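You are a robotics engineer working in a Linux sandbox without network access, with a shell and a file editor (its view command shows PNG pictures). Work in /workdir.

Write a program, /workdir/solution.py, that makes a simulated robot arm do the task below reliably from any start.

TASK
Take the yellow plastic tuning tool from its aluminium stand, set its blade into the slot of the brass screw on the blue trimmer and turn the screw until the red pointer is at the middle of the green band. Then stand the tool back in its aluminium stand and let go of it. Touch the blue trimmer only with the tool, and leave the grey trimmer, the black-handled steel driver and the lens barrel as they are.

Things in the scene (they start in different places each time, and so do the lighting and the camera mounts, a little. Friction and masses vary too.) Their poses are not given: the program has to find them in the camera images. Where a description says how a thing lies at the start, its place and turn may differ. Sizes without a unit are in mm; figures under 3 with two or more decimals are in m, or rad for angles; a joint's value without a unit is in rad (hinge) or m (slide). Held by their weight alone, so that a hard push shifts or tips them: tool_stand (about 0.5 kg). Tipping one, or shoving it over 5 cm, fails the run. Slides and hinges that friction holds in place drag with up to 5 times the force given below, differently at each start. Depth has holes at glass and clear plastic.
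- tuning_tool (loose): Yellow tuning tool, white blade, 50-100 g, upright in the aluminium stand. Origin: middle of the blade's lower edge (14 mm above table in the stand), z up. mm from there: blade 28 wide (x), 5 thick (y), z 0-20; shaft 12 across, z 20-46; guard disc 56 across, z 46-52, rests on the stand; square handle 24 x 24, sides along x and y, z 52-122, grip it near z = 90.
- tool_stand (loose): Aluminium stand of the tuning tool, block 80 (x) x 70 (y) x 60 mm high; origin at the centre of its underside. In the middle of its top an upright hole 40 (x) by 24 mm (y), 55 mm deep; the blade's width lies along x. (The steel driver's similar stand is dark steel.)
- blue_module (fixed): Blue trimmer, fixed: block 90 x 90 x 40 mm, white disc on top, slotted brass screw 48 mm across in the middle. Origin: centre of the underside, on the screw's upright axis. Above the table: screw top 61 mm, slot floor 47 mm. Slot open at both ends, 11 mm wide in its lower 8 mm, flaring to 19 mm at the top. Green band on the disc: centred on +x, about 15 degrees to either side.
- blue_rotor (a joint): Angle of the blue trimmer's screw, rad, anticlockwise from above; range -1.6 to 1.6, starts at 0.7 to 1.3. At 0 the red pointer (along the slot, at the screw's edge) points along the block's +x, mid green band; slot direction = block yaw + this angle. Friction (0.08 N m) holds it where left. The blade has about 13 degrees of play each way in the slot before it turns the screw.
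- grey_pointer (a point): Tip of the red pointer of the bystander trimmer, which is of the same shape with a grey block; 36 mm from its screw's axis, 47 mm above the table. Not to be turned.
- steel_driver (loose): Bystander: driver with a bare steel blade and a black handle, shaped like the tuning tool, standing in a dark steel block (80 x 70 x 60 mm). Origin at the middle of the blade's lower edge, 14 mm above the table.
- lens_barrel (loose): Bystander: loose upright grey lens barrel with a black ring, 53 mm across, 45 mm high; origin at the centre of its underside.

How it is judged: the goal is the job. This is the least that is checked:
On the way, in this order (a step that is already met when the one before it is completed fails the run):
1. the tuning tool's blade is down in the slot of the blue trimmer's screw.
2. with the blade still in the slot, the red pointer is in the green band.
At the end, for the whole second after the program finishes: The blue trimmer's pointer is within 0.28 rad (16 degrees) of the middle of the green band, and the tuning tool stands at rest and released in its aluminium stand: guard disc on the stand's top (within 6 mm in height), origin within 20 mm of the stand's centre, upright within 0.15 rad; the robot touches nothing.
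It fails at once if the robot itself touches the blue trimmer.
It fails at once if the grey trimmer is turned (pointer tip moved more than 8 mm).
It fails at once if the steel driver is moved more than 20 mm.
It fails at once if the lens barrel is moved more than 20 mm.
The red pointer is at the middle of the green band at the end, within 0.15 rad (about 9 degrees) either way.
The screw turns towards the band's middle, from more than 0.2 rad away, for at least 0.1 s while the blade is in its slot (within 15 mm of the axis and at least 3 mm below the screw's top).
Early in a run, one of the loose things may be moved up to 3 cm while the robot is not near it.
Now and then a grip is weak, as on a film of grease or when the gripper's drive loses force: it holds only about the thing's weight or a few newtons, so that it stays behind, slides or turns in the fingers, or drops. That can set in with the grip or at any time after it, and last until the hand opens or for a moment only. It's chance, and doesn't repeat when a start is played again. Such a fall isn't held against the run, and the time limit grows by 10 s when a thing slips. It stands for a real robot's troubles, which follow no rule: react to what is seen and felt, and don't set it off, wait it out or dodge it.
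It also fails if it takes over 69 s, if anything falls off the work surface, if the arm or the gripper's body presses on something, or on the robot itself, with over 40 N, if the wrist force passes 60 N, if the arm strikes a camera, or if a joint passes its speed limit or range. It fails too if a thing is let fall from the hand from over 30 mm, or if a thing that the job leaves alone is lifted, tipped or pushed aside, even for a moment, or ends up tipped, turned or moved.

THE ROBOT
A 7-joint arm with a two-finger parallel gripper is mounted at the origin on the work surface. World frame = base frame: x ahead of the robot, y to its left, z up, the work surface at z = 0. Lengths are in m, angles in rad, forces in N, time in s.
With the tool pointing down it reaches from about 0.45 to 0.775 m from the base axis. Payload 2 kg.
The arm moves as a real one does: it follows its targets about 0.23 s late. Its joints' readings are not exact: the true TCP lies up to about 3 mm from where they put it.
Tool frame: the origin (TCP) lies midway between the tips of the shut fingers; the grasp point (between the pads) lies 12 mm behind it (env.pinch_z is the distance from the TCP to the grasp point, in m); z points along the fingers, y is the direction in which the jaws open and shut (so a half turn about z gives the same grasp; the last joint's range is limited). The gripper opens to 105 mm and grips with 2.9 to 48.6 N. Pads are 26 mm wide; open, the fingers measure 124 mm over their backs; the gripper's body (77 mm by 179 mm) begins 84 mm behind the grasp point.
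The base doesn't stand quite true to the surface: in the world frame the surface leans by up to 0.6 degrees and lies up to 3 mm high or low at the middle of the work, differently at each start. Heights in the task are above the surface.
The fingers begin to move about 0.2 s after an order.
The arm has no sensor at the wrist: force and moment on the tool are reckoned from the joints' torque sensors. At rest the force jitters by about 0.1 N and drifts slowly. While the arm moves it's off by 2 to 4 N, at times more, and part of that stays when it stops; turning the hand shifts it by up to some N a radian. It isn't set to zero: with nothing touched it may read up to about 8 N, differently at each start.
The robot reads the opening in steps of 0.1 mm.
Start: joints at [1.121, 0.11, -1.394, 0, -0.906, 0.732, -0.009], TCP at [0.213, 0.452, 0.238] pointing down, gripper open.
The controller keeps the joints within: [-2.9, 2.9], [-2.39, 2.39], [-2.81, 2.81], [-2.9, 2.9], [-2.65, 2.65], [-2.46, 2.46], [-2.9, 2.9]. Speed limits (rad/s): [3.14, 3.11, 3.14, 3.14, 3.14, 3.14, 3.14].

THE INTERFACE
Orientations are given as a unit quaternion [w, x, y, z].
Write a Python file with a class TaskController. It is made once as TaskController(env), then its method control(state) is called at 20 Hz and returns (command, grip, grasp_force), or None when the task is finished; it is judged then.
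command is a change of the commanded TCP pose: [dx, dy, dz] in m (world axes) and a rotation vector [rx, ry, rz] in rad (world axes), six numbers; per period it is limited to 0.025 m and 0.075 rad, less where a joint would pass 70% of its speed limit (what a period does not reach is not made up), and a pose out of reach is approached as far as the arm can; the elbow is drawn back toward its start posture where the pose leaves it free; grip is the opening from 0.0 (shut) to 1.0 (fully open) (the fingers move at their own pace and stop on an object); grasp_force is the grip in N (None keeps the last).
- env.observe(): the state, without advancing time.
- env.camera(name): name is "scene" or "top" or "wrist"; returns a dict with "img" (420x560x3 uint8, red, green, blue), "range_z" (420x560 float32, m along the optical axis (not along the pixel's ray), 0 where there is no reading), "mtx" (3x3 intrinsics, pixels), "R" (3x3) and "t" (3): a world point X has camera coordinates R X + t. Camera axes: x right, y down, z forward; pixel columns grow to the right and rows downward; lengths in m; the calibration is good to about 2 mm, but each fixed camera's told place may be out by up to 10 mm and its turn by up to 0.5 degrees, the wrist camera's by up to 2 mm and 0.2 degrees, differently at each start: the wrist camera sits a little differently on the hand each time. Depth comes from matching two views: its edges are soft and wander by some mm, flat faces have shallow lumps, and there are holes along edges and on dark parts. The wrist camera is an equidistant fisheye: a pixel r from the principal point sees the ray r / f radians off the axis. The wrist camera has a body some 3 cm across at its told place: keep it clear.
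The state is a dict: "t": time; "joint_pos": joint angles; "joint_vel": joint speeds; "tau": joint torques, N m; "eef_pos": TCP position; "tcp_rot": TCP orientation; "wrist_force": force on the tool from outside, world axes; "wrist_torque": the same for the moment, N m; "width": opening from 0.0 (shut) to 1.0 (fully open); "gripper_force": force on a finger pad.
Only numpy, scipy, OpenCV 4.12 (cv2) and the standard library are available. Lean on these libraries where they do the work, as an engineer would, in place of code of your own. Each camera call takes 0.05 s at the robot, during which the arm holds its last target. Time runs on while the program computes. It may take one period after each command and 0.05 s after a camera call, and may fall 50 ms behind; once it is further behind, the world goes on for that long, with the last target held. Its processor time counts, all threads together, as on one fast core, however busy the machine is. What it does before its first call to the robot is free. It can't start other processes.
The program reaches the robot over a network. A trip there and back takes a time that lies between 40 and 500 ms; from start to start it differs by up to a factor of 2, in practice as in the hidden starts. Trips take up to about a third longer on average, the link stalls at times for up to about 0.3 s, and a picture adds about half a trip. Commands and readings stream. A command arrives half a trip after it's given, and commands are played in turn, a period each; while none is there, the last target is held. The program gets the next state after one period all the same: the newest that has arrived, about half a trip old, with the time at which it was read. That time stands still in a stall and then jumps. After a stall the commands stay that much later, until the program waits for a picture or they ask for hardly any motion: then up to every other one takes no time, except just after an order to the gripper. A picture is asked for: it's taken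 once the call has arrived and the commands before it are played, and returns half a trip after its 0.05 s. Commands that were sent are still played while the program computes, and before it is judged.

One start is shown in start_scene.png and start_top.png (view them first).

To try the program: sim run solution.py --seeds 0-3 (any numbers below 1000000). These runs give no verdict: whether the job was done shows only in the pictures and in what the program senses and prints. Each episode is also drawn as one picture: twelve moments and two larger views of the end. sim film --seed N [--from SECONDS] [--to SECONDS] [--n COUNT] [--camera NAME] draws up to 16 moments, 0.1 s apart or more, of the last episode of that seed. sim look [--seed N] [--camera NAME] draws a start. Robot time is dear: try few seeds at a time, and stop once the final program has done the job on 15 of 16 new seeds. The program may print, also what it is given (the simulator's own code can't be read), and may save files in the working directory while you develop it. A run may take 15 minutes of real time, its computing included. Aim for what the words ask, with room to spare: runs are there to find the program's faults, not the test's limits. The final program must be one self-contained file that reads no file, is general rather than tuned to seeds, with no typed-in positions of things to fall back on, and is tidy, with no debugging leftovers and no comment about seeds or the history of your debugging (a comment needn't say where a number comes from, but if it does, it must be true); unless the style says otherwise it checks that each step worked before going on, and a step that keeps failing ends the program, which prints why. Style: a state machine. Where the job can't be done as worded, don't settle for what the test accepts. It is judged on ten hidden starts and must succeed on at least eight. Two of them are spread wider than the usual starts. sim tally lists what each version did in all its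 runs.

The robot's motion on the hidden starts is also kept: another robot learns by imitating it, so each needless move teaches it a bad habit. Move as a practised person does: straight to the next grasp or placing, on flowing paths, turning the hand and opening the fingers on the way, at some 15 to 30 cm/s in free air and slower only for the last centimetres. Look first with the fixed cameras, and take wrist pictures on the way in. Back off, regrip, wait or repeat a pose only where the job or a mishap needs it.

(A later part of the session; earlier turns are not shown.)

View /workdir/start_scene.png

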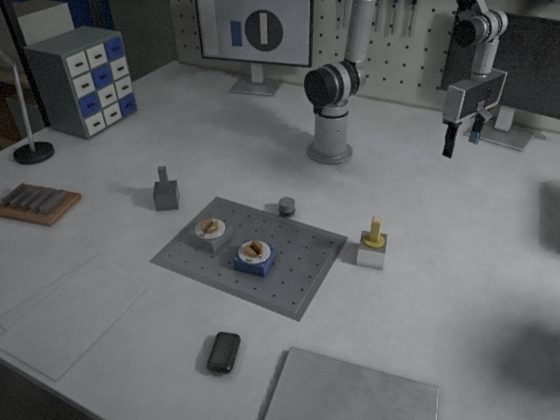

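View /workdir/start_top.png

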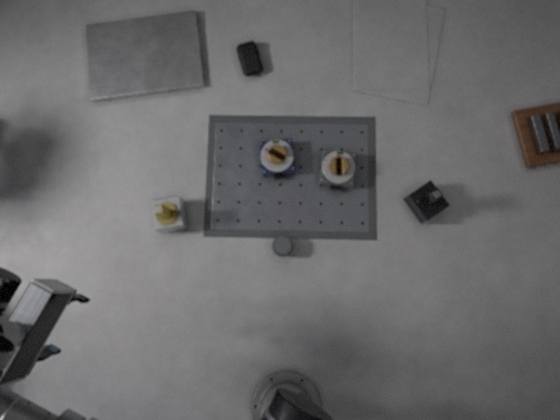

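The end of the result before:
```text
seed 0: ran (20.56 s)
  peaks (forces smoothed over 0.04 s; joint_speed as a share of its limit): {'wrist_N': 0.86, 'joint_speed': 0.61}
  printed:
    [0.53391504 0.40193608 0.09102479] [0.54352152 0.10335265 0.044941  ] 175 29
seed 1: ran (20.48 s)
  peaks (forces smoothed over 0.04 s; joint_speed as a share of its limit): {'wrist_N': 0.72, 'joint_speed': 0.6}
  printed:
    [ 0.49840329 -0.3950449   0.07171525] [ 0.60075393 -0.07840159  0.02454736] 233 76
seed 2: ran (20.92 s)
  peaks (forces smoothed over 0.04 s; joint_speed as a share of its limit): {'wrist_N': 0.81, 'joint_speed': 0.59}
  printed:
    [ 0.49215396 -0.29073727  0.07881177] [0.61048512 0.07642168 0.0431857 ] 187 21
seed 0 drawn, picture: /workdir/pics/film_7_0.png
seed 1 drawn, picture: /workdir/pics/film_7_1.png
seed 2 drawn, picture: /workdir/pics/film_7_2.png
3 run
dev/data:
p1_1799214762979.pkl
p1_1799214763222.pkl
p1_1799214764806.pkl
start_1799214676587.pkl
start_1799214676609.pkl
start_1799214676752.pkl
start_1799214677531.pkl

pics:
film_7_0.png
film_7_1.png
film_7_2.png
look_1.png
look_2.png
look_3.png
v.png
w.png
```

```bash
cd /workdir; cat > dev/v1.py <<'E'
import pickle,glob,numpy as np,cv2
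fs=sorted(glob.glob('dev/data/p1_*.pkl'))
rows=[]
for f in fs:
    log,pics=pickle.load(open(f,'rb'))
    P={p['tag']:p for p in pics if p['name']=='wrist'}
    rows.append(np.hstack([P[k]['img'][:300,80:480,::-1] for k in('tool_moving','tool_rest','trim_moving','trim_rest','trim_near')]))
cv2.imwrite('pics/v.png',np.vstack(rows))
E
python3 dev/v1.py
```

View /workdir/pics/v.png

View /workdir/pics/film_7_1.png

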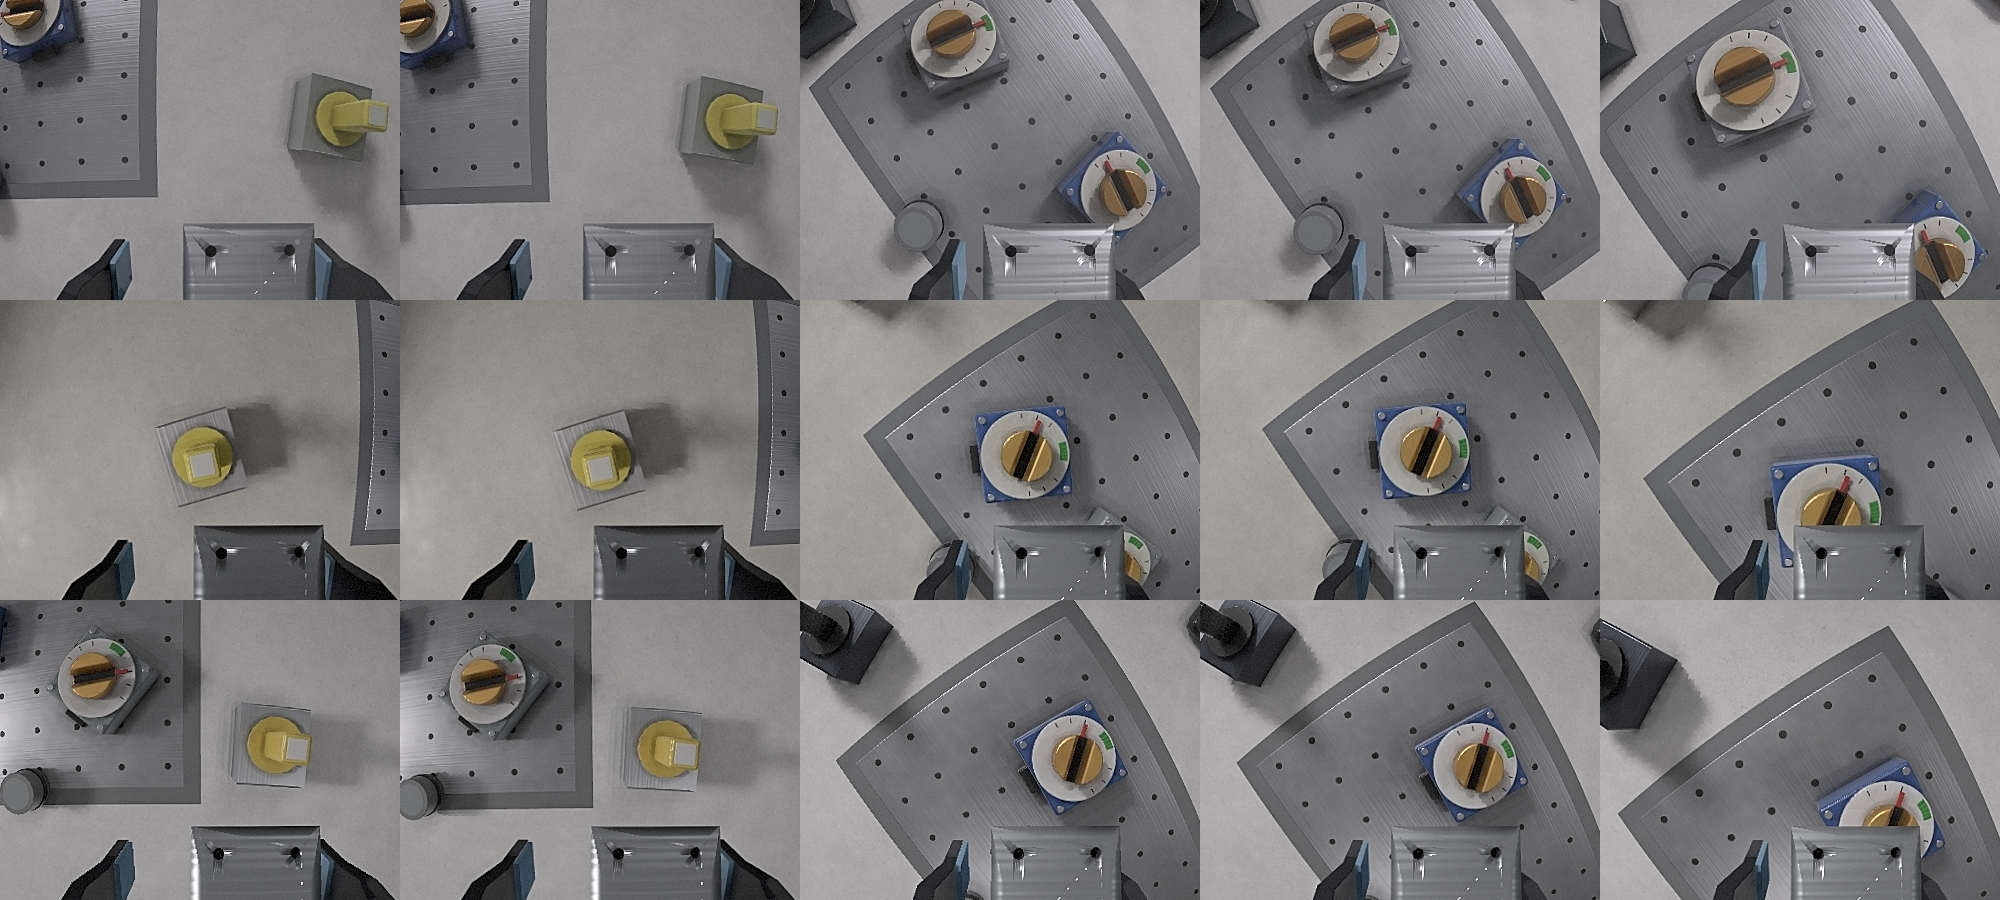

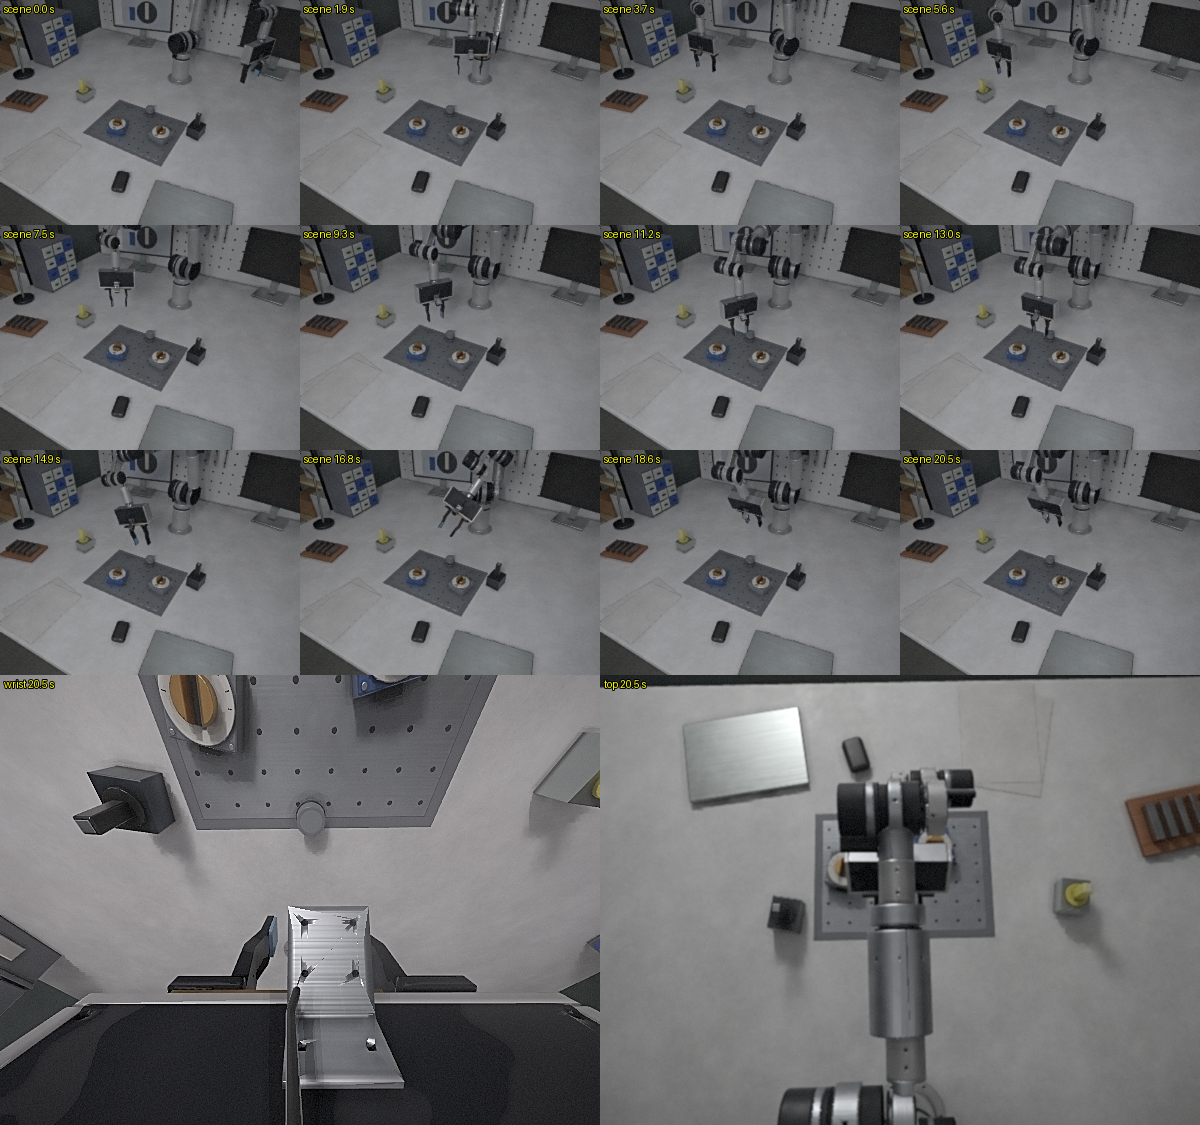

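```bash
cd /workdir; cat > dev/a1.py <<'E'
import pickle,glob,numpy as np
from scipy.spatial.transform import Rotation as Rot
np.set_printoptions(precision=3,suppress=True,linewidth=200)
fs=sorted(glob.glob('dev/data/p1_*.pkl'))
log,pics=pickle.load(open(fs[1],'rb'))
for i,(st,p,q,g) in enumerate(log):
    if i%4==0 or 46<i<60:
        R=Rot.from_quat(st['tcp_rot'],scalar_first=True)
        print(i,'%.2f'%st['t'],p,(st['eef_pos']-p)*1000,(R*Rot.from_quat(q).inv()).as_rotvec(),st['wrist_force'].round(1),st['wrist_torque'].round(2),'%.2f'%st['width'])
for f in fs:
    log,pics=pickle.load(open(f,'rb'));print([(p['tag'],round(p['st']['t'],2)) for p in pics])
E
python3 dev/a1.py
cat > dev/kin.py <<'E'
import pickle,glob,numpy as np
from scipy.spatial.transform import Rotation as Rot
from scipy.optimize import least_squares
np.set_printoptions(precision=4,suppress=True,linewidth=200)
S=[l[0] for f in sorted(glob.glob('dev/data/p1_*.pkl')) for l in pickle.load(open(f,'rb'))[0][::3]]
Q=np.array([s['joint_pos'] for s in S]);P=np.array([s['eef_pos'] for s in S]);R=Rot.from_quat([s['tcp_rot'] for s in S],scalar_first=True)
print(Q.min(0),Q.max(0))
import itertools
ax={'z':[0,0,1],'Z':[0,0,-1],'y':[0,1,0],'Y':[0,-1,0],'x':[1,0,0],'X':[-1,0,0]}
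best=[]
for c in itertools.product('z','yY','yY','zZxX','yYxX','yYxX','zZxX'):
    A=Rot.identity(len(Q))
    for j in range(7):A=A*Rot.from_rotvec(np.outer(Q[:,j],ax[c[j]]))
    D=A.inv()*R;m=D.mean();best.append(((D*m.inv()).magnitude().std()+(D*m.inv()).magnitude().mean(),c,m.as_matrix()))
best.sort(key=lambda x:x[0])
for b in best[:3]:print(b)
c=best[0][1];A=Rot.identity(len(Q));M=[A.as_matrix()]
for j in range(7):A=A*Rot.from_rotvec(np.outer(Q[:,j],ax[c[j]]));M.append(A.as_matrix())
M=np.concatenate(M,2).reshape(-1,24);x=np.linalg.lstsq(M,P.ravel(),rcond=1e-6)[0];print(x.reshape(8,3),abs(M@x-P.ravel()).max())
E
python3 dev/kin.py
```

```text
0 0.00 [0.213 0.452 0.238] [-0.021  0.004  0.004] [-0.  0.  0.] [ 2.   2.3 -3.8] [ 0.52 -0.2   0.14] 1.00
4 0.56 [0.215 0.452 0.237] [-2.337  0.405  0.393] [-0.    0.    0.01] [ 1.8  2.3 -3.8] [ 0.51 -0.19  0.15] 1.00
8 0.72 [0.225 0.45  0.236] [-11.85    2.166   2.07 ] [-0.     0.     0.049] [ 2.   2.4 -3.8] [ 0.52 -0.19  0.15] 1.00
12 0.96 [0.244 0.446 0.232] [-27.353   4.435   5.94 ] [ 0.001 -0.     0.11 ] [ 2.1  2.3 -3.8] [ 0.5  -0.25  0.15] 1.00
16 1.16 [0.273 0.441 0.227] [-43.756   8.127  10.607] [ 0.004 -0.002  0.181] [ 2.4  2.2 -3.8] [ 0.5  -0.29  0.16] 1.00
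20 1.36 [0.309 0.434 0.221] [-58.153  10.912  11.426] [ 0.001 -0.001  0.242] [ 2.3  2.  -3.4] [ 0.45 -0.3   0.16] 1.00
24 1.56 [0.349 0.427 0.214] [-67.688  13.429  12.907] [ 0.002 -0.002  0.283] [ 2.8  2.2 -4.2] [ 0.54 -0.41  0.18] 1.00
28 1.75 [0.388 0.42  0.207] [-72.311  14.918  13.81 ] [ 0.003 -0.003  0.304] [ 5.   2.2 -5.5] [ 0.59 -0.73  0.25] 1.00
32 1.96 [0.424 0.413 0.201] [-66.883  13.839  12.806] [ 0.003 -0.003  0.282] [ 6.2  1.3 -4.9] [ 0.46 -0.98  0.28] 1.00
36 2.15 [0.453 0.408 0.195] [-58.006  12.045  11.164] [ 0.003 -0.003  0.245] [ 5.9  0.6 -5.9] [ 0.36 -0.98  0.28] 1.00
40 2.35 [0.472 0.404 0.192] [-42.48    8.949   8.245] [ 0.003 -0.003  0.181] [ 6.7 -1.5 -5.4] [ 0.01 -1.13  0.3 ] 1.00
44 2.56 [0.482 0.402 0.19 ] [-24.014   5.284   4.811] [ 0.003 -0.003  0.105] [ 7.6 -2.3 -4.7] [-0.17 -1.29  0.36] 1.00
47 2.71 [0.484 0.402 0.19 ] [-12.794   2.891   2.757] [ 0.002 -0.002  0.057] [ 7.8 -2.8 -5.1] [-0.24 -1.37  0.37] 1.00
48 2.75 [0.484 0.402 0.19 ] [-10.252   2.428   2.32 ] [ 0.002 -0.002  0.045] [ 7.5 -3.  -4.9] [-0.28 -1.32  0.37] 1.00
49 2.80 [0.484 0.402 0.19 ] [-7.555  1.947  1.878] [ 0.001 -0.002  0.034] [ 7.7 -3.  -4.9] [-0.28 -1.33  0.37] 1.00
50 2.85 [0.484 0.402 0.19 ] [-5.37   1.573  1.527] [ 0.001 -0.002  0.024] [ 7.4 -3.4 -4.8] [-0.34 -1.31  0.37] 1.00
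51 3.07 [0.484 0.402 0.19 ] [-0.925  0.834  0.846] [ 0.001 -0.001  0.004] [ 8.4 -2.9 -4.8] [-0.27 -1.49  0.41] 1.00
52 3.12 [0.484 0.402 0.19 ] [-0.619  0.779  0.81 ] [ 0.001 -0.001  0.002] [ 8.4 -2.9 -5. ] [-0.28 -1.47  0.42] 1.00
53 3.17 [0.484 0.402 0.19 ] [-0.496  0.768  0.813] [ 0.001 -0.001  0.002] [ 8.3 -3.  -5. ] [-0.3  -1.48  0.42] 1.00
54 3.22 [0.484 0.402 0.19 ] [-0.397  0.741  0.804] [ 0.001 -0.001  0.001] [ 8.4 -3.1 -4.8] [-0.3  -1.47  0.42] 1.00
55 3.27 [0.484 0.402 0.19 ] [-0.334  0.723  0.786] [ 0.001 -0.001  0.001] [ 8.3 -3.  -4.8] [-0.3  -1.47  0.42] 1.00
56 3.32 [0.484 0.402 0.19 ] [-0.292  0.719  0.768] [ 0.001 -0.001  0.001] [ 8.3 -3.1 -4.8] [-0.3  -1.47  0.42] 1.00
57 3.38 [0.484 0.402 0.19 ] [-0.27   0.678  0.737] [ 0.001 -0.001  0.   ] [ 8.2 -3.2 -4.8] [-0.31 -1.46  0.41] 1.00
58 3.42 [0.484 0.402 0.19 ] [-0.226  0.658  0.706] [ 0.001 -0.001  0.   ] [ 8.3 -3.1 -4.8] [-0.31 -1.46  0.41] 1.00
59 3.48 [0.484 0.402 0.19 ] [-0.209  0.619  0.68 ] [ 0.001 -0.001  0.   ] [ 8.2 -3.1 -4.7] [-0.3  -1.45  0.41] 1.00
60 3.52 [0.484 0.402 0.19 ] [-0.181  0.608  0.654] [ 0.001 -0.001  0.   ] [ 8.2 -3.  -4.8] [-0.29 -1.44  0.41] 1.00
64 3.72 [0.484 0.402 0.19 ] [0.165 0.202 0.628] [-0.    -0.002  0.   ] [ 8.1 -3.  -4.9] [-0.3  -1.44  0.41] 1.00
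68 3.92 [0.484 0.402 0.19 ] [0.197 0.23  0.643] [-0.    -0.002  0.   ] [ 8.  -3.1 -4.9] [-0.3  -1.43  0.41] 1.00
72 4.26 [0.486 0.402 0.187] [-1.842  0.242  3.768] [-0.    -0.002  0.   ] [ 8.2 -3.1 -4.9] [-0.3  -1.44  0.41] 1.00
76 4.46 [0.497 0.402 0.17 ] [-12.366   0.242  19.647] [-0.    -0.002 -0.   ] [ 8.1 -3.1 -4.5] [-0.32 -1.45  0.42] 0.95
80 4.66 [0.504 0.402 0.16 ] [-13.224  -0.606  19.488] [-0.002  0.001 -0.001] [ 7.2 -3.3 -4.3] [-0.35 -1.29  0.38] 0.65
84 4.86 [0.504 0.402 0.16 ] [-3.645 -0.609  4.653] [-0.002  0.001 -0.001] [ 7.4 -3.4 -4.9] [-0.36 -1.3   0.38] 0.60
88 5.05 [0.504 0.402 0.16 ] [-0.451 -0.187  0.991] [-0.001 -0.    -0.001] [ 7.  -3.1 -4.8] [-0.3  -1.26  0.37] 0.60
92 5.26 [0.504 0.402 0.16 ] [0.107 0.219 1.058] [-0.    -0.002  0.   ] [ 6.9 -3.4 -4.6] [-0.35 -1.22  0.36] 0.60
96 5.46 [0.504 0.402 0.16 ] [0.176 0.263 0.823] [-0.    -0.002  0.   ] [ 6.8 -3.4 -4.6] [-0.34 -1.23  0.36] 0.60
100 5.78 [0.504 0.402 0.164] [ 0.156  0.271 -3.47 ] [-0.    -0.002  0.   ] [ 6.9 -3.4 -4.7] [-0.35 -1.24  0.36] 0.60
104 5.98 [0.504 0.402 0.186] [  0.588   0.614 -24.863] [ 0.001 -0.003  0.   ] [ 6.7 -3.2 -4.8] [-0.33 -1.22  0.35] 0.60
108 6.18 [0.504 0.402 0.2  ] [  1.656   1.454 -27.975] [ 0.    -0.002  0.   ] [ 7.6 -2.6 -5.8] [-0.19 -1.36  0.39] 0.60
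112 6.38 [0.504 0.401 0.2  ] [ 1.355  2.499 -7.145] [ 0.001 -0.003 -0.004] [ 8.1 -2.6 -4.3] [-0.22 -1.44  0.41] 0.60
116 6.58 [0.504 0.388 0.199] [ 0.288 13.812  0.268] [ 0.    -0.002 -0.039] [ 7.7 -2.5 -4.6] [-0.21 -1.36  0.37] 0.60
120 6.78 [0.506 0.357 0.197] [-0.088 39.556  5.587] [ 0.001 -0.003 -0.112] [ 6.7 -1.9 -4.2] [-0.14 -1.23  0.35] 0.60
124 6.97 [0.507 0.308 0.194] [-1.769 68.993  6.481] [ 0.    -0.002 -0.198] [ 6.5 -0.9 -4. ] [ 0.01 -1.14  0.31] 0.60
128 7.17 [0.51  0.248 0.191] [-2.262 93.96   8.266] [ 0.001 -0.002 -0.27 ] [ 6.9 -0.3 -3.5] [ 0.09 -1.19  0.32] 0.60
132 7.38 [0.512 0.184 0.187] [ -2.046 101.823   9.145] [ 0.001 -0.003 -0.294] [ 6.5 -0.4 -4.2] [ 0.11 -1.06  0.3 ] 0.60
136 7.58 [0.514 0.129 0.184] [-1.451 93.209  8.856] [ 0.    -0.003 -0.271] [ 6.5  1.4 -4.8] [ 0.46 -1.03  0.31] 0.60
140 7.78 [0.516 0.088 0.182] [-0.893 75.595  7.845] [-0.    -0.003 -0.223] [ 5.3  2.7 -4.8] [ 0.69 -0.8   0.3 ] 0.60
144 7.97 [0.516 0.067 0.18 ] [-0.214 46.655  6.025] [-0.    -0.003 -0.141] [ 3.5  1.3 -4.3] [ 0.44 -0.5   0.19] 0.60
148 8.18 [0.517 0.061 0.18 ] [ 0.393 18.409  4.243] [-0.001 -0.002 -0.061] [ 3.1  2.4 -4.2] [ 0.6  -0.39  0.2 ] 0.60
152 8.49 [0.517 0.061 0.18 ] [0.637 0.404 2.084] [-0.001 -0.002 -0.005] [ 2.1  2.1 -3.4] [ 0.5  -0.24  0.15] 0.60
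156 8.70 [0.517 0.061 0.18 ] [ 0.299 -0.236  1.195] [-0.001 -0.001  0.   ] [ 2.   2.4 -3.4] [ 0.52 -0.23  0.15] 0.60
160 8.90 [0.517 0.061 0.18 ] [ 0.225 -0.08   0.962] [-0.    -0.001  0.   ] [ 2.   2.4 -3.6] [ 0.53 -0.24  0.15] 0.60
164 9.10 [0.517 0.061 0.18 ] [0.201 0.152 0.896] [ 0.001 -0.001  0.   ] [ 1.9  2.2 -3.4] [ 0.49 -0.21  0.13] 0.60
168 9.30 [0.517 0.061 0.18 ] [0.19  0.204 0.869] [ 0.001 -0.001  0.   ] [ 2.   2.1 -3.3] [ 0.48 -0.22  0.14] 0.60
172 9.63 [0.517 0.062 0.179] [-0.544 -0.912  2.324] [ 0.001 -0.001  0.   ] [ 2.   2.2 -3.4] [ 0.48 -0.22  0.14] 0.60
176 9.85 [0.523 0.071 0.167] [-6.031 -9.659 13.78 ] [ 0.001 -0.002  0.   ] [ 2.1  2.1 -3.2] [ 0.47 -0.23  0.14] 0.60
180 10.04 [0.533 0.086 0.147] [-14.298 -23.663  29.386] [ 0.001 -0.    -0.005] [ 1.   1.4 -3. ] [ 0.4  -0.09  0.11] 0.60
184 10.24 [0.541 0.099 0.131] [-14.831 -23.639  28.899] [ 0.001  0.001 -0.003] [ 2.6  2.1 -3.5] [ 0.48 -0.32  0.16] 0.60
188 10.44 [0.543 0.103 0.125] [-10.724 -12.531  13.227] [-0.     0.007  0.   ] [ 2.2  2.7 -4.3] [ 0.58 -0.28  0.16] 0.60
192 10.64 [0.544 0.103 0.125] [-3.041 -2.668  2.849] [0.001 0.003 0.001] [ 2.6  2.4 -4. ] [ 0.55 -0.32  0.17] 0.60
196 10.85 [0.544 0.103 0.125] [-0.408 -0.185  0.933] [ 0.001 -0.     0.   ] [ 2.3  2.6 -3.3] [ 0.56 -0.28  0.17] 0.60
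200 11.05 [0.544 0.103 0.125] [0.098 0.059 0.865] [ 0.001 -0.001 -0.   ] [ 2.3  2.6 -3.5] [ 0.57 -0.28  0.16] 0.60
204 11.25 [0.544 0.103 0.125] [0.147 0.162 0.682] [ 0.001 -0.001 -0.   ] [ 2.2  2.5 -3.7] [ 0.56 -0.25  0.15] 0.60
208 11.57 [0.544 0.103 0.125] [0.217 0.248 0.622] [ 0.001 -0.001  0.009] [ 2.1  2.6 -3.7] [ 0.57 -0.23  0.16] 0.60
212 11.78 [0.544 0.103 0.125] [0.235 0.279 0.619] [ 0.001 -0.001  0.084] [ 2.3  2.6 -3.7] [ 0.57 -0.25  0.16] 0.60
216 11.97 [0.544 0.103 0.125] [0.276 0.288 0.617] [ 0.001 -0.001  0.222] [ 3.1  2.6 -4.1] [ 0.58 -0.39  0.19] 0.60
220 12.18 [0.544 0.103 0.125] [0.31  0.359 0.606] [ 0.001 -0.002  0.337] [ 3.7  1.8 -4.7] [ 0.52 -0.5   0.2 ] 0.60
224 12.38 [0.544 0.103 0.125] [0.365 0.453 0.599] [ 0.001 -0.002  0.375] [ 4.   1.7 -3.3] [ 0.43 -0.63  0.2 ] 0.60
228 12.57 [0.544 0.103 0.125] [0.398 0.595 0.614] [ 0.001 -0.002  0.314] [ 6.5  0.4 -3.9] [ 0.26 -1.08  0.31] 0.60
232 12.77 [0.544 0.103 0.125] [0.389 0.705 0.619] [ 0.001 -0.002  0.191] [ 7.5 -0.5 -4.1] [ 0.12 -1.29  0.35] 0.60
236 12.97 [0.544 0.103 0.125] [0.406 0.793 0.63 ] [ 0.001 -0.002  0.059] [ 8.2 -2.9 -3.9] [-0.33 -1.44  0.4 ] 0.60
240 13.18 [0.544 0.103 0.125] [0.404 0.807 0.605] [ 0.001 -0.002  0.01 ] [ 8.2 -3.  -3.8] [-0.35 -1.45  0.41] 0.60
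244 13.37 [0.544 0.103 0.125] [0.422 0.83  0.616] [ 0.001 -0.002  0.001] [ 8.  -3.4 -3.7] [-0.42 -1.41  0.41] 0.60
248 13.57 [0.544 0.103 0.125] [0.424 0.827 0.616] [ 0.001 -0.002 -0.   ] [ 7.9 -3.4 -3.8] [-0.38 -1.39  0.4 ] 0.60
252 13.78 [0.544 0.103 0.125] [0.456 0.825 0.573] [ 0.001 -0.002 -0.   ] [ 7.9 -3.4 -3.8] [-0.39 -1.4   0.41] 0.60
256 14.09 [0.542 0.103 0.129] [ 2.242  0.833 -3.821] [-0.02  -0.002 -0.   ] [ 7.9 -3.4 -3.8] [-0.4  -1.38  0.4 ] 0.60
260 14.29 [0.535 0.103 0.145] [  8.35    1.1   -19.772] [-0.095 -0.002  0.005] [ 8.  -3.3 -4.2] [-0.4  -1.38  0.39] 0.60
264 14.49 [0.525 0.103 0.172] [ 17.224   2.677 -35.411] [-0.175 -0.006  0.005] [ 8.2 -3.4 -4. ] [-0.5  -1.43  0.34] 0.60
268 14.70 [0.512 0.103 0.203] [ 21.763   1.562 -45.332] [-0.224 -0.007  0.002] [ 7.7 -2.8 -5.2] [-0.49 -1.39  0.19] 0.60
272 14.89 [0.502 0.103 0.23 ] [ 21.327   0.627 -45.145] [-0.224 -0.006 -0.   ] [ 8.3 -3.3 -3.8] [-0.78 -1.5   0.02] 0.60
276 15.09 [0.495 0.103 0.246] [ 16.115  -0.312 -32.08 ] [-0.163 -0.005 -0.002] [ 6.9 -3.  -2.6] [-0.89 -1.24 -0.15] 0.60
280 15.30 [0.494 0.103 0.25 ] [  8.906  -0.964 -13.191] [-0.073 -0.007 -0.004] [ 7.5 -4.  -2.9] [-1.15 -1.32 -0.3 ] 0.60
284 15.50 [0.494 0.103 0.25 ] [ 3.423 -0.566 -2.237] [-0.009  0.    -0.001] [ 6.7 -3.8 -3.3] [-1.19 -1.15 -0.33] 0.60
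288 15.69 [0.494 0.103 0.25 ] [ 1.07   0.111 -0.036] [0.088 0.048 0.014] [ 7.9 -3.7 -3.9] [-1.23 -1.36 -0.41] 0.60
292 15.89 [0.494 0.103 0.25 ] [-1.116 -0.588  0.775] [0.249 0.138 0.037] [ 7.2 -3.3 -3.7] [-1.09 -1.22 -0.35] 0.60
296 16.09 [0.494 0.103 0.25 ] [-1.736 -0.921 -0.876] [0.378 0.215 0.056] [ 7.6 -2.5 -2.9] [-0.79 -1.22 -0.24] 0.60
300 16.29 [0.494 0.103 0.25 ] [-4.435 -2.421 -3.61 ] [0.417 0.249 0.053] [ 7.2 -3.1 -1.8] [-0.65 -1.06  0.01] 0.60
304 16.49 [0.494 0.103 0.25 ] [-7.812 -5.34  -6.072] [0.352 0.223 0.036] [ 7.9 -2.7 -2.2] [-0.27 -0.97  0.32] 0.60
308 16.69 [0.494 0.103 0.25 ] [-5.096 -2.326 -2.818] [0.245 0.149 0.03 ] [ 6.2 -2.6 -2. ] [-0.03 -0.48  0.4 ] 0.60
312 16.90 [0.493 0.103 0.25 ] [-1.317  0.051  0.624] [0.108 0.057 0.015] [ 7.6 -2.8 -1.6] [ 0.04 -0.47  0.6 ] 0.60
316 17.10 [0.49  0.103 0.25 ] [3.098 1.459 1.36 ] [ 0.018 -0.026  0.011] [ 7.3 -2.7 -0.9] [ 0.08 -0.36  0.63] 0.60
320 17.29 [0.477 0.103 0.25 ] [15.617 -0.351  0.802] [-0.066 -0.17   0.021] [ 7.3 -3.1 -1.2] [ 0.13 -0.34  0.64] 0.60
324 17.50 [0.456 0.103 0.25 ] [30.608  0.322 -0.887] [-0.16  -0.344  0.05 ] [ 6.9 -4.5 -2.3] [ 0.03 -0.3   0.51] 0.60
328 17.69 [0.431 0.103 0.25 ] [41.379 -1.357 -1.458] [-0.223 -0.469  0.061] [ 6.4 -3.  -3.4] [ 0.25 -0.41  0.56] 0.60
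332 17.90 [0.41  0.103 0.25 ] [39.825 -2.8   -2.064] [-0.225 -0.459  0.054] [ 7.7 -2.3 -4.8] [ 0.34 -1.01  0.73] 0.60
336 18.09 [0.397 0.103 0.25 ] [30.043 -2.204 -2.458] [-0.176 -0.351  0.039] [ 8.2 -3.  -4.3] [ 0.05 -1.51  0.73] 0.60
340 18.30 [0.394 0.103 0.25 ] [13.719 -1.226 -2.507] [-0.086 -0.165  0.016] [ 8.  -4.1 -7.1] [-0.1  -1.9   0.73] 0.60
344 18.49 [0.394 0.103 0.25 ] [ 3.226 -0.815 -2.039] [-0.026 -0.044  0.002] [ 7.3 -4.1 -7.1] [-0.22 -1.97  0.7 ] 0.60
348 18.70 [0.394 0.103 0.25 ] [ 0.139  0.218 -0.004] [-0.    -0.004 -0.002] [ 6.6 -3.7 -7.6] [-0.17 -1.98  0.63] 0.60
352 18.90 [0.394 0.103 0.25 ] [-0.097  0.454  0.857] [ 0.004  0.001 -0.003] [ 6.5 -3.6 -7.8] [-0.17 -2.    0.62] 0.60
356 19.09 [0.394 0.103 0.25 ] [-0.156  0.289  0.773] [ 0.005  0.002 -0.004] [ 6.6 -3.8 -7.8] [-0.19 -2.03  0.64] 0.60
[('start', 0.09), ('start', 0.2), ('start', 0.33), ('tool_moving', 2.96), ('tool_rest', 4.08), ('tool_near', 5.62), ('trim_moving', 8.33), ('trim_rest', 9.47), ('trim_near', 11.4), ('trim_near0', 13.82)]
[('start', 0.1), ('start', 0.21), ('start', 0.35), ('tool_moving', 3.01), ('tool_rest', 4.15), ('tool_near', 5.68), ('trim_moving', 8.4), ('trim_rest', 9.54), ('trim_near', 11.47), ('trim_near0', 13.89)]
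[('start', 0.21), ('start', 0.34), ('start', 0.46), ('tool_moving', 3.11), ('tool_rest', 4.25), ('tool_near', 5.81), ('trim_moving', 8.54), ('trim_rest', 9.75), ('trim_near', 11.69), ('trim_near0', 14.12)]
[-0.6313 -0.3449 -1.9238 -0.7825 -1.0534  0.3882 -1.0617] [ 1.1211  0.5229 -0.9946  0.5818 -0.7428  1.173   0.9449]
(np.float64(3.104673876376644e-16), ('z', 'y', 'Y', 'z', 'Y', 'y', 'z'), array([[ 1.,  0.,  0.],
       [-0.,  1.,  0.],
       [ 0., -0.,  1.]]))
(np.float64(0.21019497836254775), ('z', 'Y', 'y', 'Z', 'y', 'y', 'X'), array([[ 0.1768,  0.0585, -0.9825],
       [-0.0121,  0.9983,  0.0573],
       [ 0.9842,  0.0018,  0.1772]]))
(np.float64(0.22311861514273568), ('z', 'y', 'Y', 'z', 'y', 'y', 'x'), array([[-0.1152, -0.0223,  0.9931],
       [-0.0013,  0.9998,  0.0223],
       [-0.9933,  0.0013, -0.1152]]))
[[-0.     -0.      0.1353]
 [ 0.      0.004   0.1353]
 [ 0.      0.004   0.3553]
 [-0.      0.004   0.1931]
 [ 0.     -0.0025  0.1931]
 [ 0.     -0.0025  0.1134]
 [-0.     -0.0025  0.1634]
 [ 0.      0.      0.1634]] 7.771561172376096e-16
```

```bash
cd /workdir; cat > dev/lib0.py <<'E'
import pickle,glob,numpy as np,cv2
from scipy.spatial.transform import Rotation as Rot
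np.set_printoptions(precision=4,suppress=True,linewidth=200)
def cloud(c):
    K=c['mtx'];z=c['range_z'];v,u=np.mgrid[:420,:560];a=(u-K[0,2])/K[0,0];b=(v-K[1,2])/K[1,1]
    if c['name']=='wrist':
        r=np.hypot(a,b)+1e-9;s=np.tan(r)/r;a=a*s;b=b*s
    return (np.stack([a*z,b*z,z],-1)-c['t'])@c['R']
def proj(c,X):
    P=X@c['R'].T+c['t'];K=c['mtx']
    if c['name']=='wrist':
        r=np.hypot(P[...,0],P[...,1])+1e-9;s=np.arctan2(r,P[...,2])/r
    else:s=1/P[...,2]
    return np.stack([P[...,0]*s*K[0,0]+K[0,2],P[...,1]*s*K[1,1]+K[1,2]],-1)
def ortho(c,ctr,z,half=.06,res=.0003,src=None):
    g=np.arange(-half,half,res);X,Y=np.meshgrid(g,g)
    m=proj(c,np.stack([ctr[0]+X,ctr[1]-Y,X*0+z],-1)).astype('f4')
    return cv2.remap(c['img'] if src is None else src,m,None,cv2.INTER_CUBIC if src is None else cv2.INTER_NEAREST)
E
cat > dev/v2.py <<'E'
from lib0 import *
rows=[]
for f in sorted(glob.glob('dev/data/p1_*.pkl')):
    log,pics=pickle.load(open(f,'rb'));P={p['tag']:p for p in pics if p['name']=='wrist'};row=[]
    for k in ('tool_moving','tool_rest','tool_near','trim_moving','trim_rest','trim_near','trim_near0'):
        c=P[k];W=cloud(c);m=(abs(W[...,2])<.012)&(c['range_z']>0);m[220:]=0
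        A=np.c_[W[m][:,:2]-[.55,0],np.ones(m.sum())];x=np.linalg.lstsq(A,W[m][:,2],rcond=None)[0]
        hsv=cv2.cvtColor(c['img'],cv2.COLOR_RGB2HSV)
        if 'tool' in k:
            y=(W[...,2]>.125)&(W[...,2]<.145)&(c['range_z']>.15);y[220:]=0;y[:,:200]=0;ctr=np.median(W[y],0)
        else:
            y=(hsv[...,0]>100)&(hsv[...,0]<125)&(hsv[...,1]>110)&(W[...,2]>.02)&(W[...,2]<.05);ctr=(np.percentile(W[y],1,axis=0)+np.percentile(W[y],99,axis=0))/2
        print(k,x,(A@x-W[m][:,2]).std(),ctr)
        if k in('tool_rest','trim_rest'):
            z=.06 if 'tool' in k else .045
            row.append(ortho(c,ctr,z)[...,::-1]);h=ortho(c,ctr,z,src=W[...,2].astype('f4'))
            row.append(cv2.applyColorMap(np.clip(h/(.14 if 'tool' in k else .07)*255,0,255).astype('u1'),cv2.COLORMAP_TURBO))
    rows.append(np.hstack(row))
cv2.imwrite('pics/v.png',np.vstack(rows))
log,pics=pickle.load(open(sorted(glob.glob('dev/data/p1_*.pkl'))[1],'rb'))
for l in log[200:250:2]:print(l[0]['joint_pos'][6].round(2),l[0]['tau'].round(2),l[0]['wrist_force'].round(1))
E
python3 dev/v2.py
```

View /workdir/pics/v.png

```text
tool_moving [-0.0132 -0.0003 -0.0016] 0.0014533809999604734 [ 0.5115 -0.416   0.1348]
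tool_rest [-0.0136 -0.0002 -0.0016] 0.0014624782484133076 [ 0.5115 -0.4154  0.1346]
tool_near [-0.014  -0.0003 -0.0015] 0.0014206427374736242 [ 0.5126 -0.416   0.1349]
trim_moving [-0.0139 -0.0073 -0.0008] 0.0014056772327282402 [0.5476 0.0939 0.0306]
trim_rest [-0.0138 -0.0073 -0.0008] 0.0013939939253449348 [ 0.5825 -0.04    0.0356]
trim_near [-0.0136 -0.0059 -0.0006] 0.0013918814482218724 [0.5634 0.1017 0.0408]
trim_near0 [-0.0127 -0.0041 -0.0006] 0.0017017543758671215 [ 0.6459 -0.056   0.039 ]
tool_moving [-0.0015  0.002   0.0066] 0.0008776948966794485 [0.5326 0.4157 0.1424]
tool_rest [-0.0012  0.002   0.0066] 0.0008766941869622732 [0.5327 0.4156 0.1423]
tool_near [-0.0016  0.002   0.0063] 0.000847009674135056 [0.5349 0.4153 0.1421]
trim_moving [-0.0062  0.0003  0.0057] 0.0009078052495247587 [0.5537 0.1026 0.0385]
trim_rest [-0.0062  0.0003  0.0056] 0.0009169599394123356 [0.5534 0.1034 0.0399]
trim_near [-0.0061 -0.0004  0.0056] 0.000860801983270224 [0.5558 0.1241 0.0399]
trim_near0 [-0.0053  0.0023  0.0055] 0.000868058338920257 [0.57   0.1013 0.0402]
tool_moving [-0.0003  0.0044 -0.0035] 0.002124342150988874 [ 0.4893 -0.3022  0.1315]
tool_rest [-0.0004  0.0042 -0.0035] 0.0022340586490738673 [ 0.4896 -0.3029  0.1314]
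tool_near [-0.0022  0.005  -0.0033] 0.001885362435933425 [ 0.49   -0.3023  0.1317]
trim_moving [-0.0006  0.0001 -0.0019] 0.0012731345644379011 [0.6448 0.0718 0.0318]
trim_rest [-0.0005  0.0001 -0.0019] 0.0013126934324644345 [0.6446 0.0706 0.0316]
trim_near [-0.0007 -0.0006 -0.0013] 0.001278274877941265 [0.6475 0.0728 0.0388]
trim_near0 [-0.0033 -0.0007 -0.001 ] 0.0012935161878240879 [0.6446 0.072  0.0339]
-0.82 [  6.86 -16.25  24.5    0.9    2.13  -0.47   0.41] [ 2.3  2.6 -3.5]
-0.82 [  6.89 -16.38  24.58   0.87   2.18  -0.51   0.37] [ 2.2  2.6 -3.7]
-0.82 [  6.87 -16.42  24.65   0.9    2.14  -0.52   0.38] [ 2.2  2.5 -3.7]
-0.82 [  6.85 -16.44  24.73   0.86   2.14  -0.51   0.42] [ 2.1  2.6 -3.7]
-0.82 [  6.89 -16.46  24.68   0.86   2.1   -0.52   0.45] [ 2.1  2.6 -3.7]
-0.82 [  6.85 -16.36  24.7    0.78   2.    -0.51   0.42] [ 2.1  2.4 -3.7]
-0.82 [  6.86 -16.5   24.66   0.76   1.93  -0.49   0.38] [ 2.3  2.6 -3.7]
-0.81 [  6.91 -16.52  24.57   0.82   1.72  -0.41   0.4 ] [ 2.5  2.5 -3.9]
-0.78 [  6.98 -16.68  24.4    0.79   1.48  -0.2    0.46] [ 3.1  2.6 -4.1]
-0.73 [  7.26 -16.91  24.48   0.95   1.41  -0.18   0.46] [ 3.5  1.9 -4.5]
-0.66 [  7.36 -17.21  24.31   0.95   1.26  -0.09   0.53] [ 3.7  1.8 -4.7]
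-0.57 [  7.09 -17.09  24.07   0.67   1.36  -0.17   0.51] [ 3.3  2.3 -4.3]
-0.46 [  7.48 -16.54  23.24   1.02   0.97   0.12   0.55] [ 4.   1.7 -3.3]
-0.35 [  8.   -17.05  23.17   1.19   0.62   0.41   0.56] [ 5.2  1.  -4.2]
-0.22 [  8.41 -16.76  22.46   1.43   0.1    0.78   0.62] [ 6.5  0.4 -3.9]
-0.12 [  8.9  -17.    22.54   1.68  -0.05   0.88   0.63] [ 6.8 -0.6 -4.5]
-0.02 [  8.87 -16.67  22.12   1.66  -0.25   1.07   0.66] [ 7.5 -0.5 -4.1]
0.07 [  9.7  -16.49  22.1    2.15  -0.41   1.11   0.64] [ 7.8 -1.9 -4. ]
0.12 [ 10.24 -16.39  21.95   2.51  -0.51   1.16   0.66] [ 8.2 -2.9 -3.9]
0.15 [ 10.27 -16.28  21.78   2.44  -0.61   1.24   0.65] [ 8.5 -3.  -3.7]
0.17 [ 10.24 -16.49  21.77   2.18  -0.7    1.16   0.69] [ 8.2 -3.  -3.8]
0.18 [ 10.47 -16.82  21.8    1.91  -0.8    1.09   0.64] [ 8.2 -3.4 -3.9]
0.18 [ 10.49 -16.99  21.79   1.71  -0.92   1.13   0.67] [ 8.  -3.4 -3.7]
0.18 [ 10.44 -17.18  21.77   1.34  -1.     1.05   0.6 ] [ 7.9 -3.3 -3.9]
0.18 [ 10.41 -17.35  21.69   0.99  -1.17   1.02   0.63] [ 7.9 -3.4 -3.8]
```

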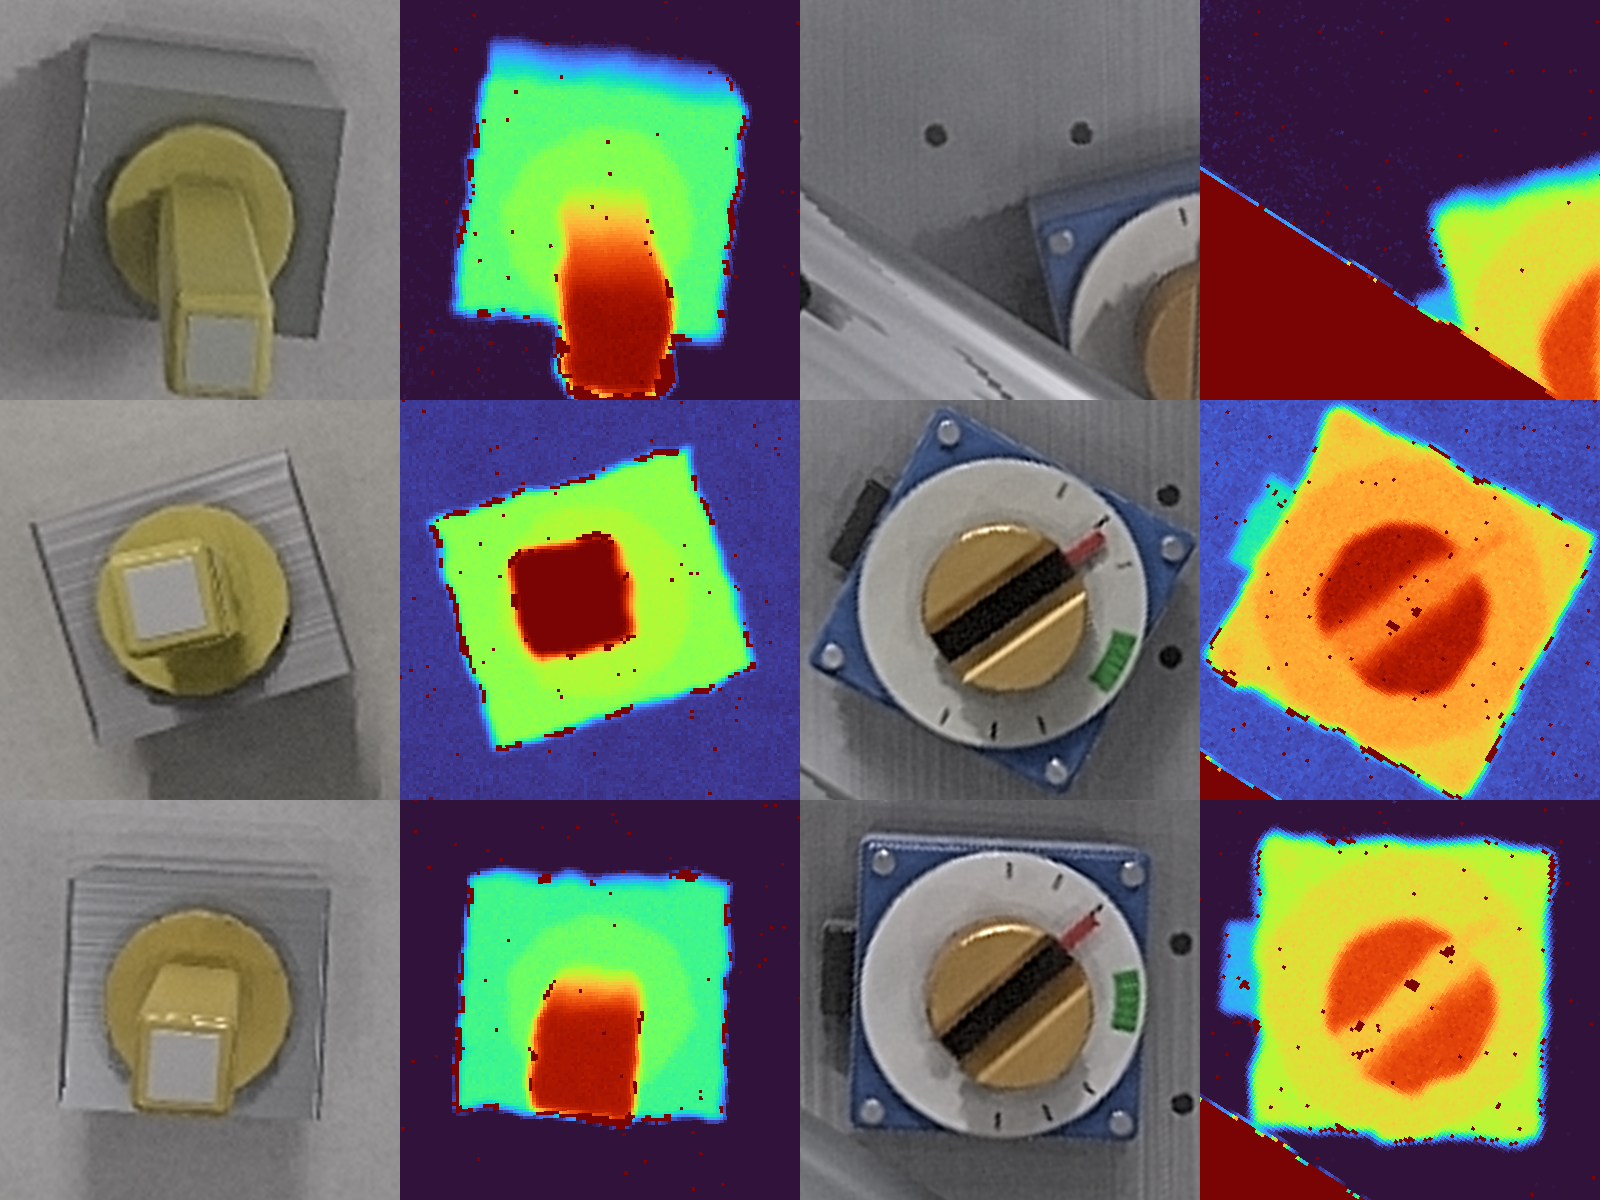

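```bash
cd /workdir; cat > dev/a2.py <<'E'
from lib0 import *
L=[]
for f in sorted(glob.glob('dev/data/start_*.pkl')):
    d=pickle.load(open(f,'rb'));c=d['wrist'];c['name']='wrist';c['st']=d['state'];L.append(c)
for f in sorted(glob.glob('dev/data/p1_*.pkl')):
    L+=[p for p in pickle.load(open(f,'rb'))[1] if p['name']=='wrist' and p['tag'] in('start','tool_rest','trim_rest')]
for c in L:
    st=c['st'];R=Rot.from_quat(st['tcp_rot'],scalar_first=True).as_matrix();H=(cloud(c)-st['eef_pos'])@R
    ok=(c['range_z']>0)&(c['range_z']<.125)&(H[...,0]<-.01)&(abs(H[...,1])<.04);ok[330:]=0
    P=H[ok];A=np.c_[P[:,:2],np.ones(len(P))];x=np.linalg.lstsq(A,P[:,2],rcond=None)[0]
    print(c.get('tag'),len(P),np.percentile(P,[2,50,98],axis=0).T.ravel()*1000,x)
c=L[-1];st=c['st'];R=Rot.from_quat(st['tcp_rot'],scalar_first=True).as_matrix();H=(cloud(c)-st['eef_pos'])@R
print(H[218:420:8,335]*1000); print(H[280,255:410:6]*1000)
for f in sorted(glob.glob('dev/data/p1_*.pkl')):
    log,pics=pickle.load(open(f,'rb'));print(min(np.hypot(*l[0]['eef_pos'][:2]) for l in log))
E
python3 dev/a2.py
```

```text
None 13274 [ -53.2491  -44.1724  -34.557   -12.8455    0.7695   13.2723 -122.2059 -117.7886 -108.9796] [-0.3443 -0.0724 -0.1325]
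None 13895 [ -54.0429  -44.8753  -35.1636  -11.0838    2.3393   14.8366 -123.0471 -118.5474 -108.5137] [-0.3404 -0.0344 -0.1332]
None 14356 [ -54.9356  -45.563   -35.6513  -12.7652    0.8829   13.3871 -123.8246 -119.2179 -110.5885] [-0.3475 -0.0648 -0.1346]
None 13587 [ -53.9539  -44.9699  -35.4997  -13.0308    0.397    12.8134 -123.6408 -119.2024 -111.017 ] [-0.3337 -0.057  -0.1338]
start 13895 [ -54.0429  -44.8753  -35.1636  -11.0838    2.3393   14.8366 -123.0471 -118.5474 -108.5137] [-0.3404 -0.0344 -0.1332]
tool_rest 13885 [ -54.0393  -44.9025  -35.0832  -11.1964    2.3626   14.8513 -123.0011 -118.5602 -109.5027] [-0.3346 -0.0499 -0.133 ]
trim_rest 15006 [ -54.0832  -44.136   -12.3396  -37.3788    1.7297   15.4451 -122.9604 -118.1717  -77.8147] [ 0.5136 -0.202  -0.0938]
start 13587 [ -53.9539  -44.9699  -35.4997  -13.0308    0.397    12.8134 -123.6408 -119.2024 -111.017 ] [-0.3337 -0.057  -0.1338]
tool_rest 13561 [ -53.8568  -44.9669  -35.5142  -12.9891    0.4296   12.7919 -123.612  -119.2085 -109.4851] [-0.3154 -0.0526 -0.1328]
trim_rest 14652 [ -53.891   -44.2754  -12.3326  -37.0689    0.2645   37.4601 -123.552  -118.8995  -76.4156] [ 0.6739 -0.001  -0.0876]
start 13274 [ -53.2491  -44.1724  -34.557   -12.8455    0.7695   13.2723 -122.2059 -117.7886 -108.9796] [-0.3443 -0.0724 -0.1325]
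tool_rest 13279 [ -53.2173  -44.1665  -34.5624  -12.6939    0.8096   13.3939 -122.2583 -117.7891 -108.5785] [-0.323  -0.0419 -0.1315]
trim_rest 14174 [ -53.3162  -43.5674  -11.35    -37.4603    0.5161   36.8419 -122.2201 -117.4879  -76.6995] [ 0.5993 -0.0521 -0.09  ]
[[  17.721   -44.675   157.0369]
 [ -44.0466   -4.8315  -80.2053]
 [ -52.347     0.7855 -113.7925]
 [ -50.4336    0.6159 -113.2999]
 [ -49.0523    0.7079 -114.3569]
 [ -47.7026    0.7991 -115.4258]
 [ -46.7329    1.0299 -117.3011]
 [ -45.22      1.0261 -117.8633]
 [ -43.3711    0.8988 -117.7676]
 [ -42.2634    1.0362 -119.1638]
 [ -40.5789    0.9696 -119.4636]
 [ -38.8541    0.8942 -119.7507]
 [ -37.706     0.9959 -121.0111]
 [ -35.7466    0.8539 -121.0124]
 [ -34.4831    0.9135 -122.0979]
 [ -33.3285    0.9958 -123.3169]
 [ -31.5595    0.9124 -123.7234]
 [ -29.6554    0.7993 -124.0246]
 [ -28.57      0.8887 -125.3493]
 [ -26.3227    0.7001 -125.3699]
 [ -25.1703    0.7685 -126.6471]
 [ -23.319     0.6781 -127.2166]
 [ -22.5652    0.825  -128.8916]
 [ -22.7334    1.1532 -131.3596]
 [ -23.0588    1.4941 -133.8464]
 [ -23.1133    1.7628 -135.9914]]
[[ 104.8029   45.5353  185.3849]
 [ -72.7982   11.5259 -176.6571]
 [ 104.2133   30.6454  184.5112]
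 [ -43.8902   13.4436 -117.6579]
 [ -44.2703   12.2302 -118.4244]
 [ -44.0851   11.0391 -118.044 ]
 [ -44.017     9.8391 -117.9094]
 [ -44.3666    8.6747 -118.6343]
 [ -43.858     7.4164 -117.6149]
 [ -44.1861    6.2678 -118.3094]
 [ -43.6434    4.9481 -117.2354]
 [ -44.0607    3.8372 -118.1251]
 [ -44.0147    2.6148 -118.0777]
 [ -43.5127    1.2247 -117.1105]
 [ -44.524     0.3845 -119.2263]
 [ -43.8713   -1.1007 -117.969 ]
 [ -43.8662   -2.3362 -118.0342]
 [ -43.9185   -3.5477 -118.2229]
 [ -43.9404   -4.7778 -118.3577]
 [ -43.6545   -6.1999 -117.879 ]
 [ -43.9205   -7.2942 -118.5211]
 [ -43.708    -8.7056 -118.2076]
 [ -43.1042  -10.4333 -117.1196]
 [ -43.3443  -11.562  -117.7332]
 [ -42.9679  -13.1897 -117.1224]
 [ -12.3882  -41.2458  -56.3981]]
0.33072939707590954
0.40675167129371587
0.3410024126841316
```

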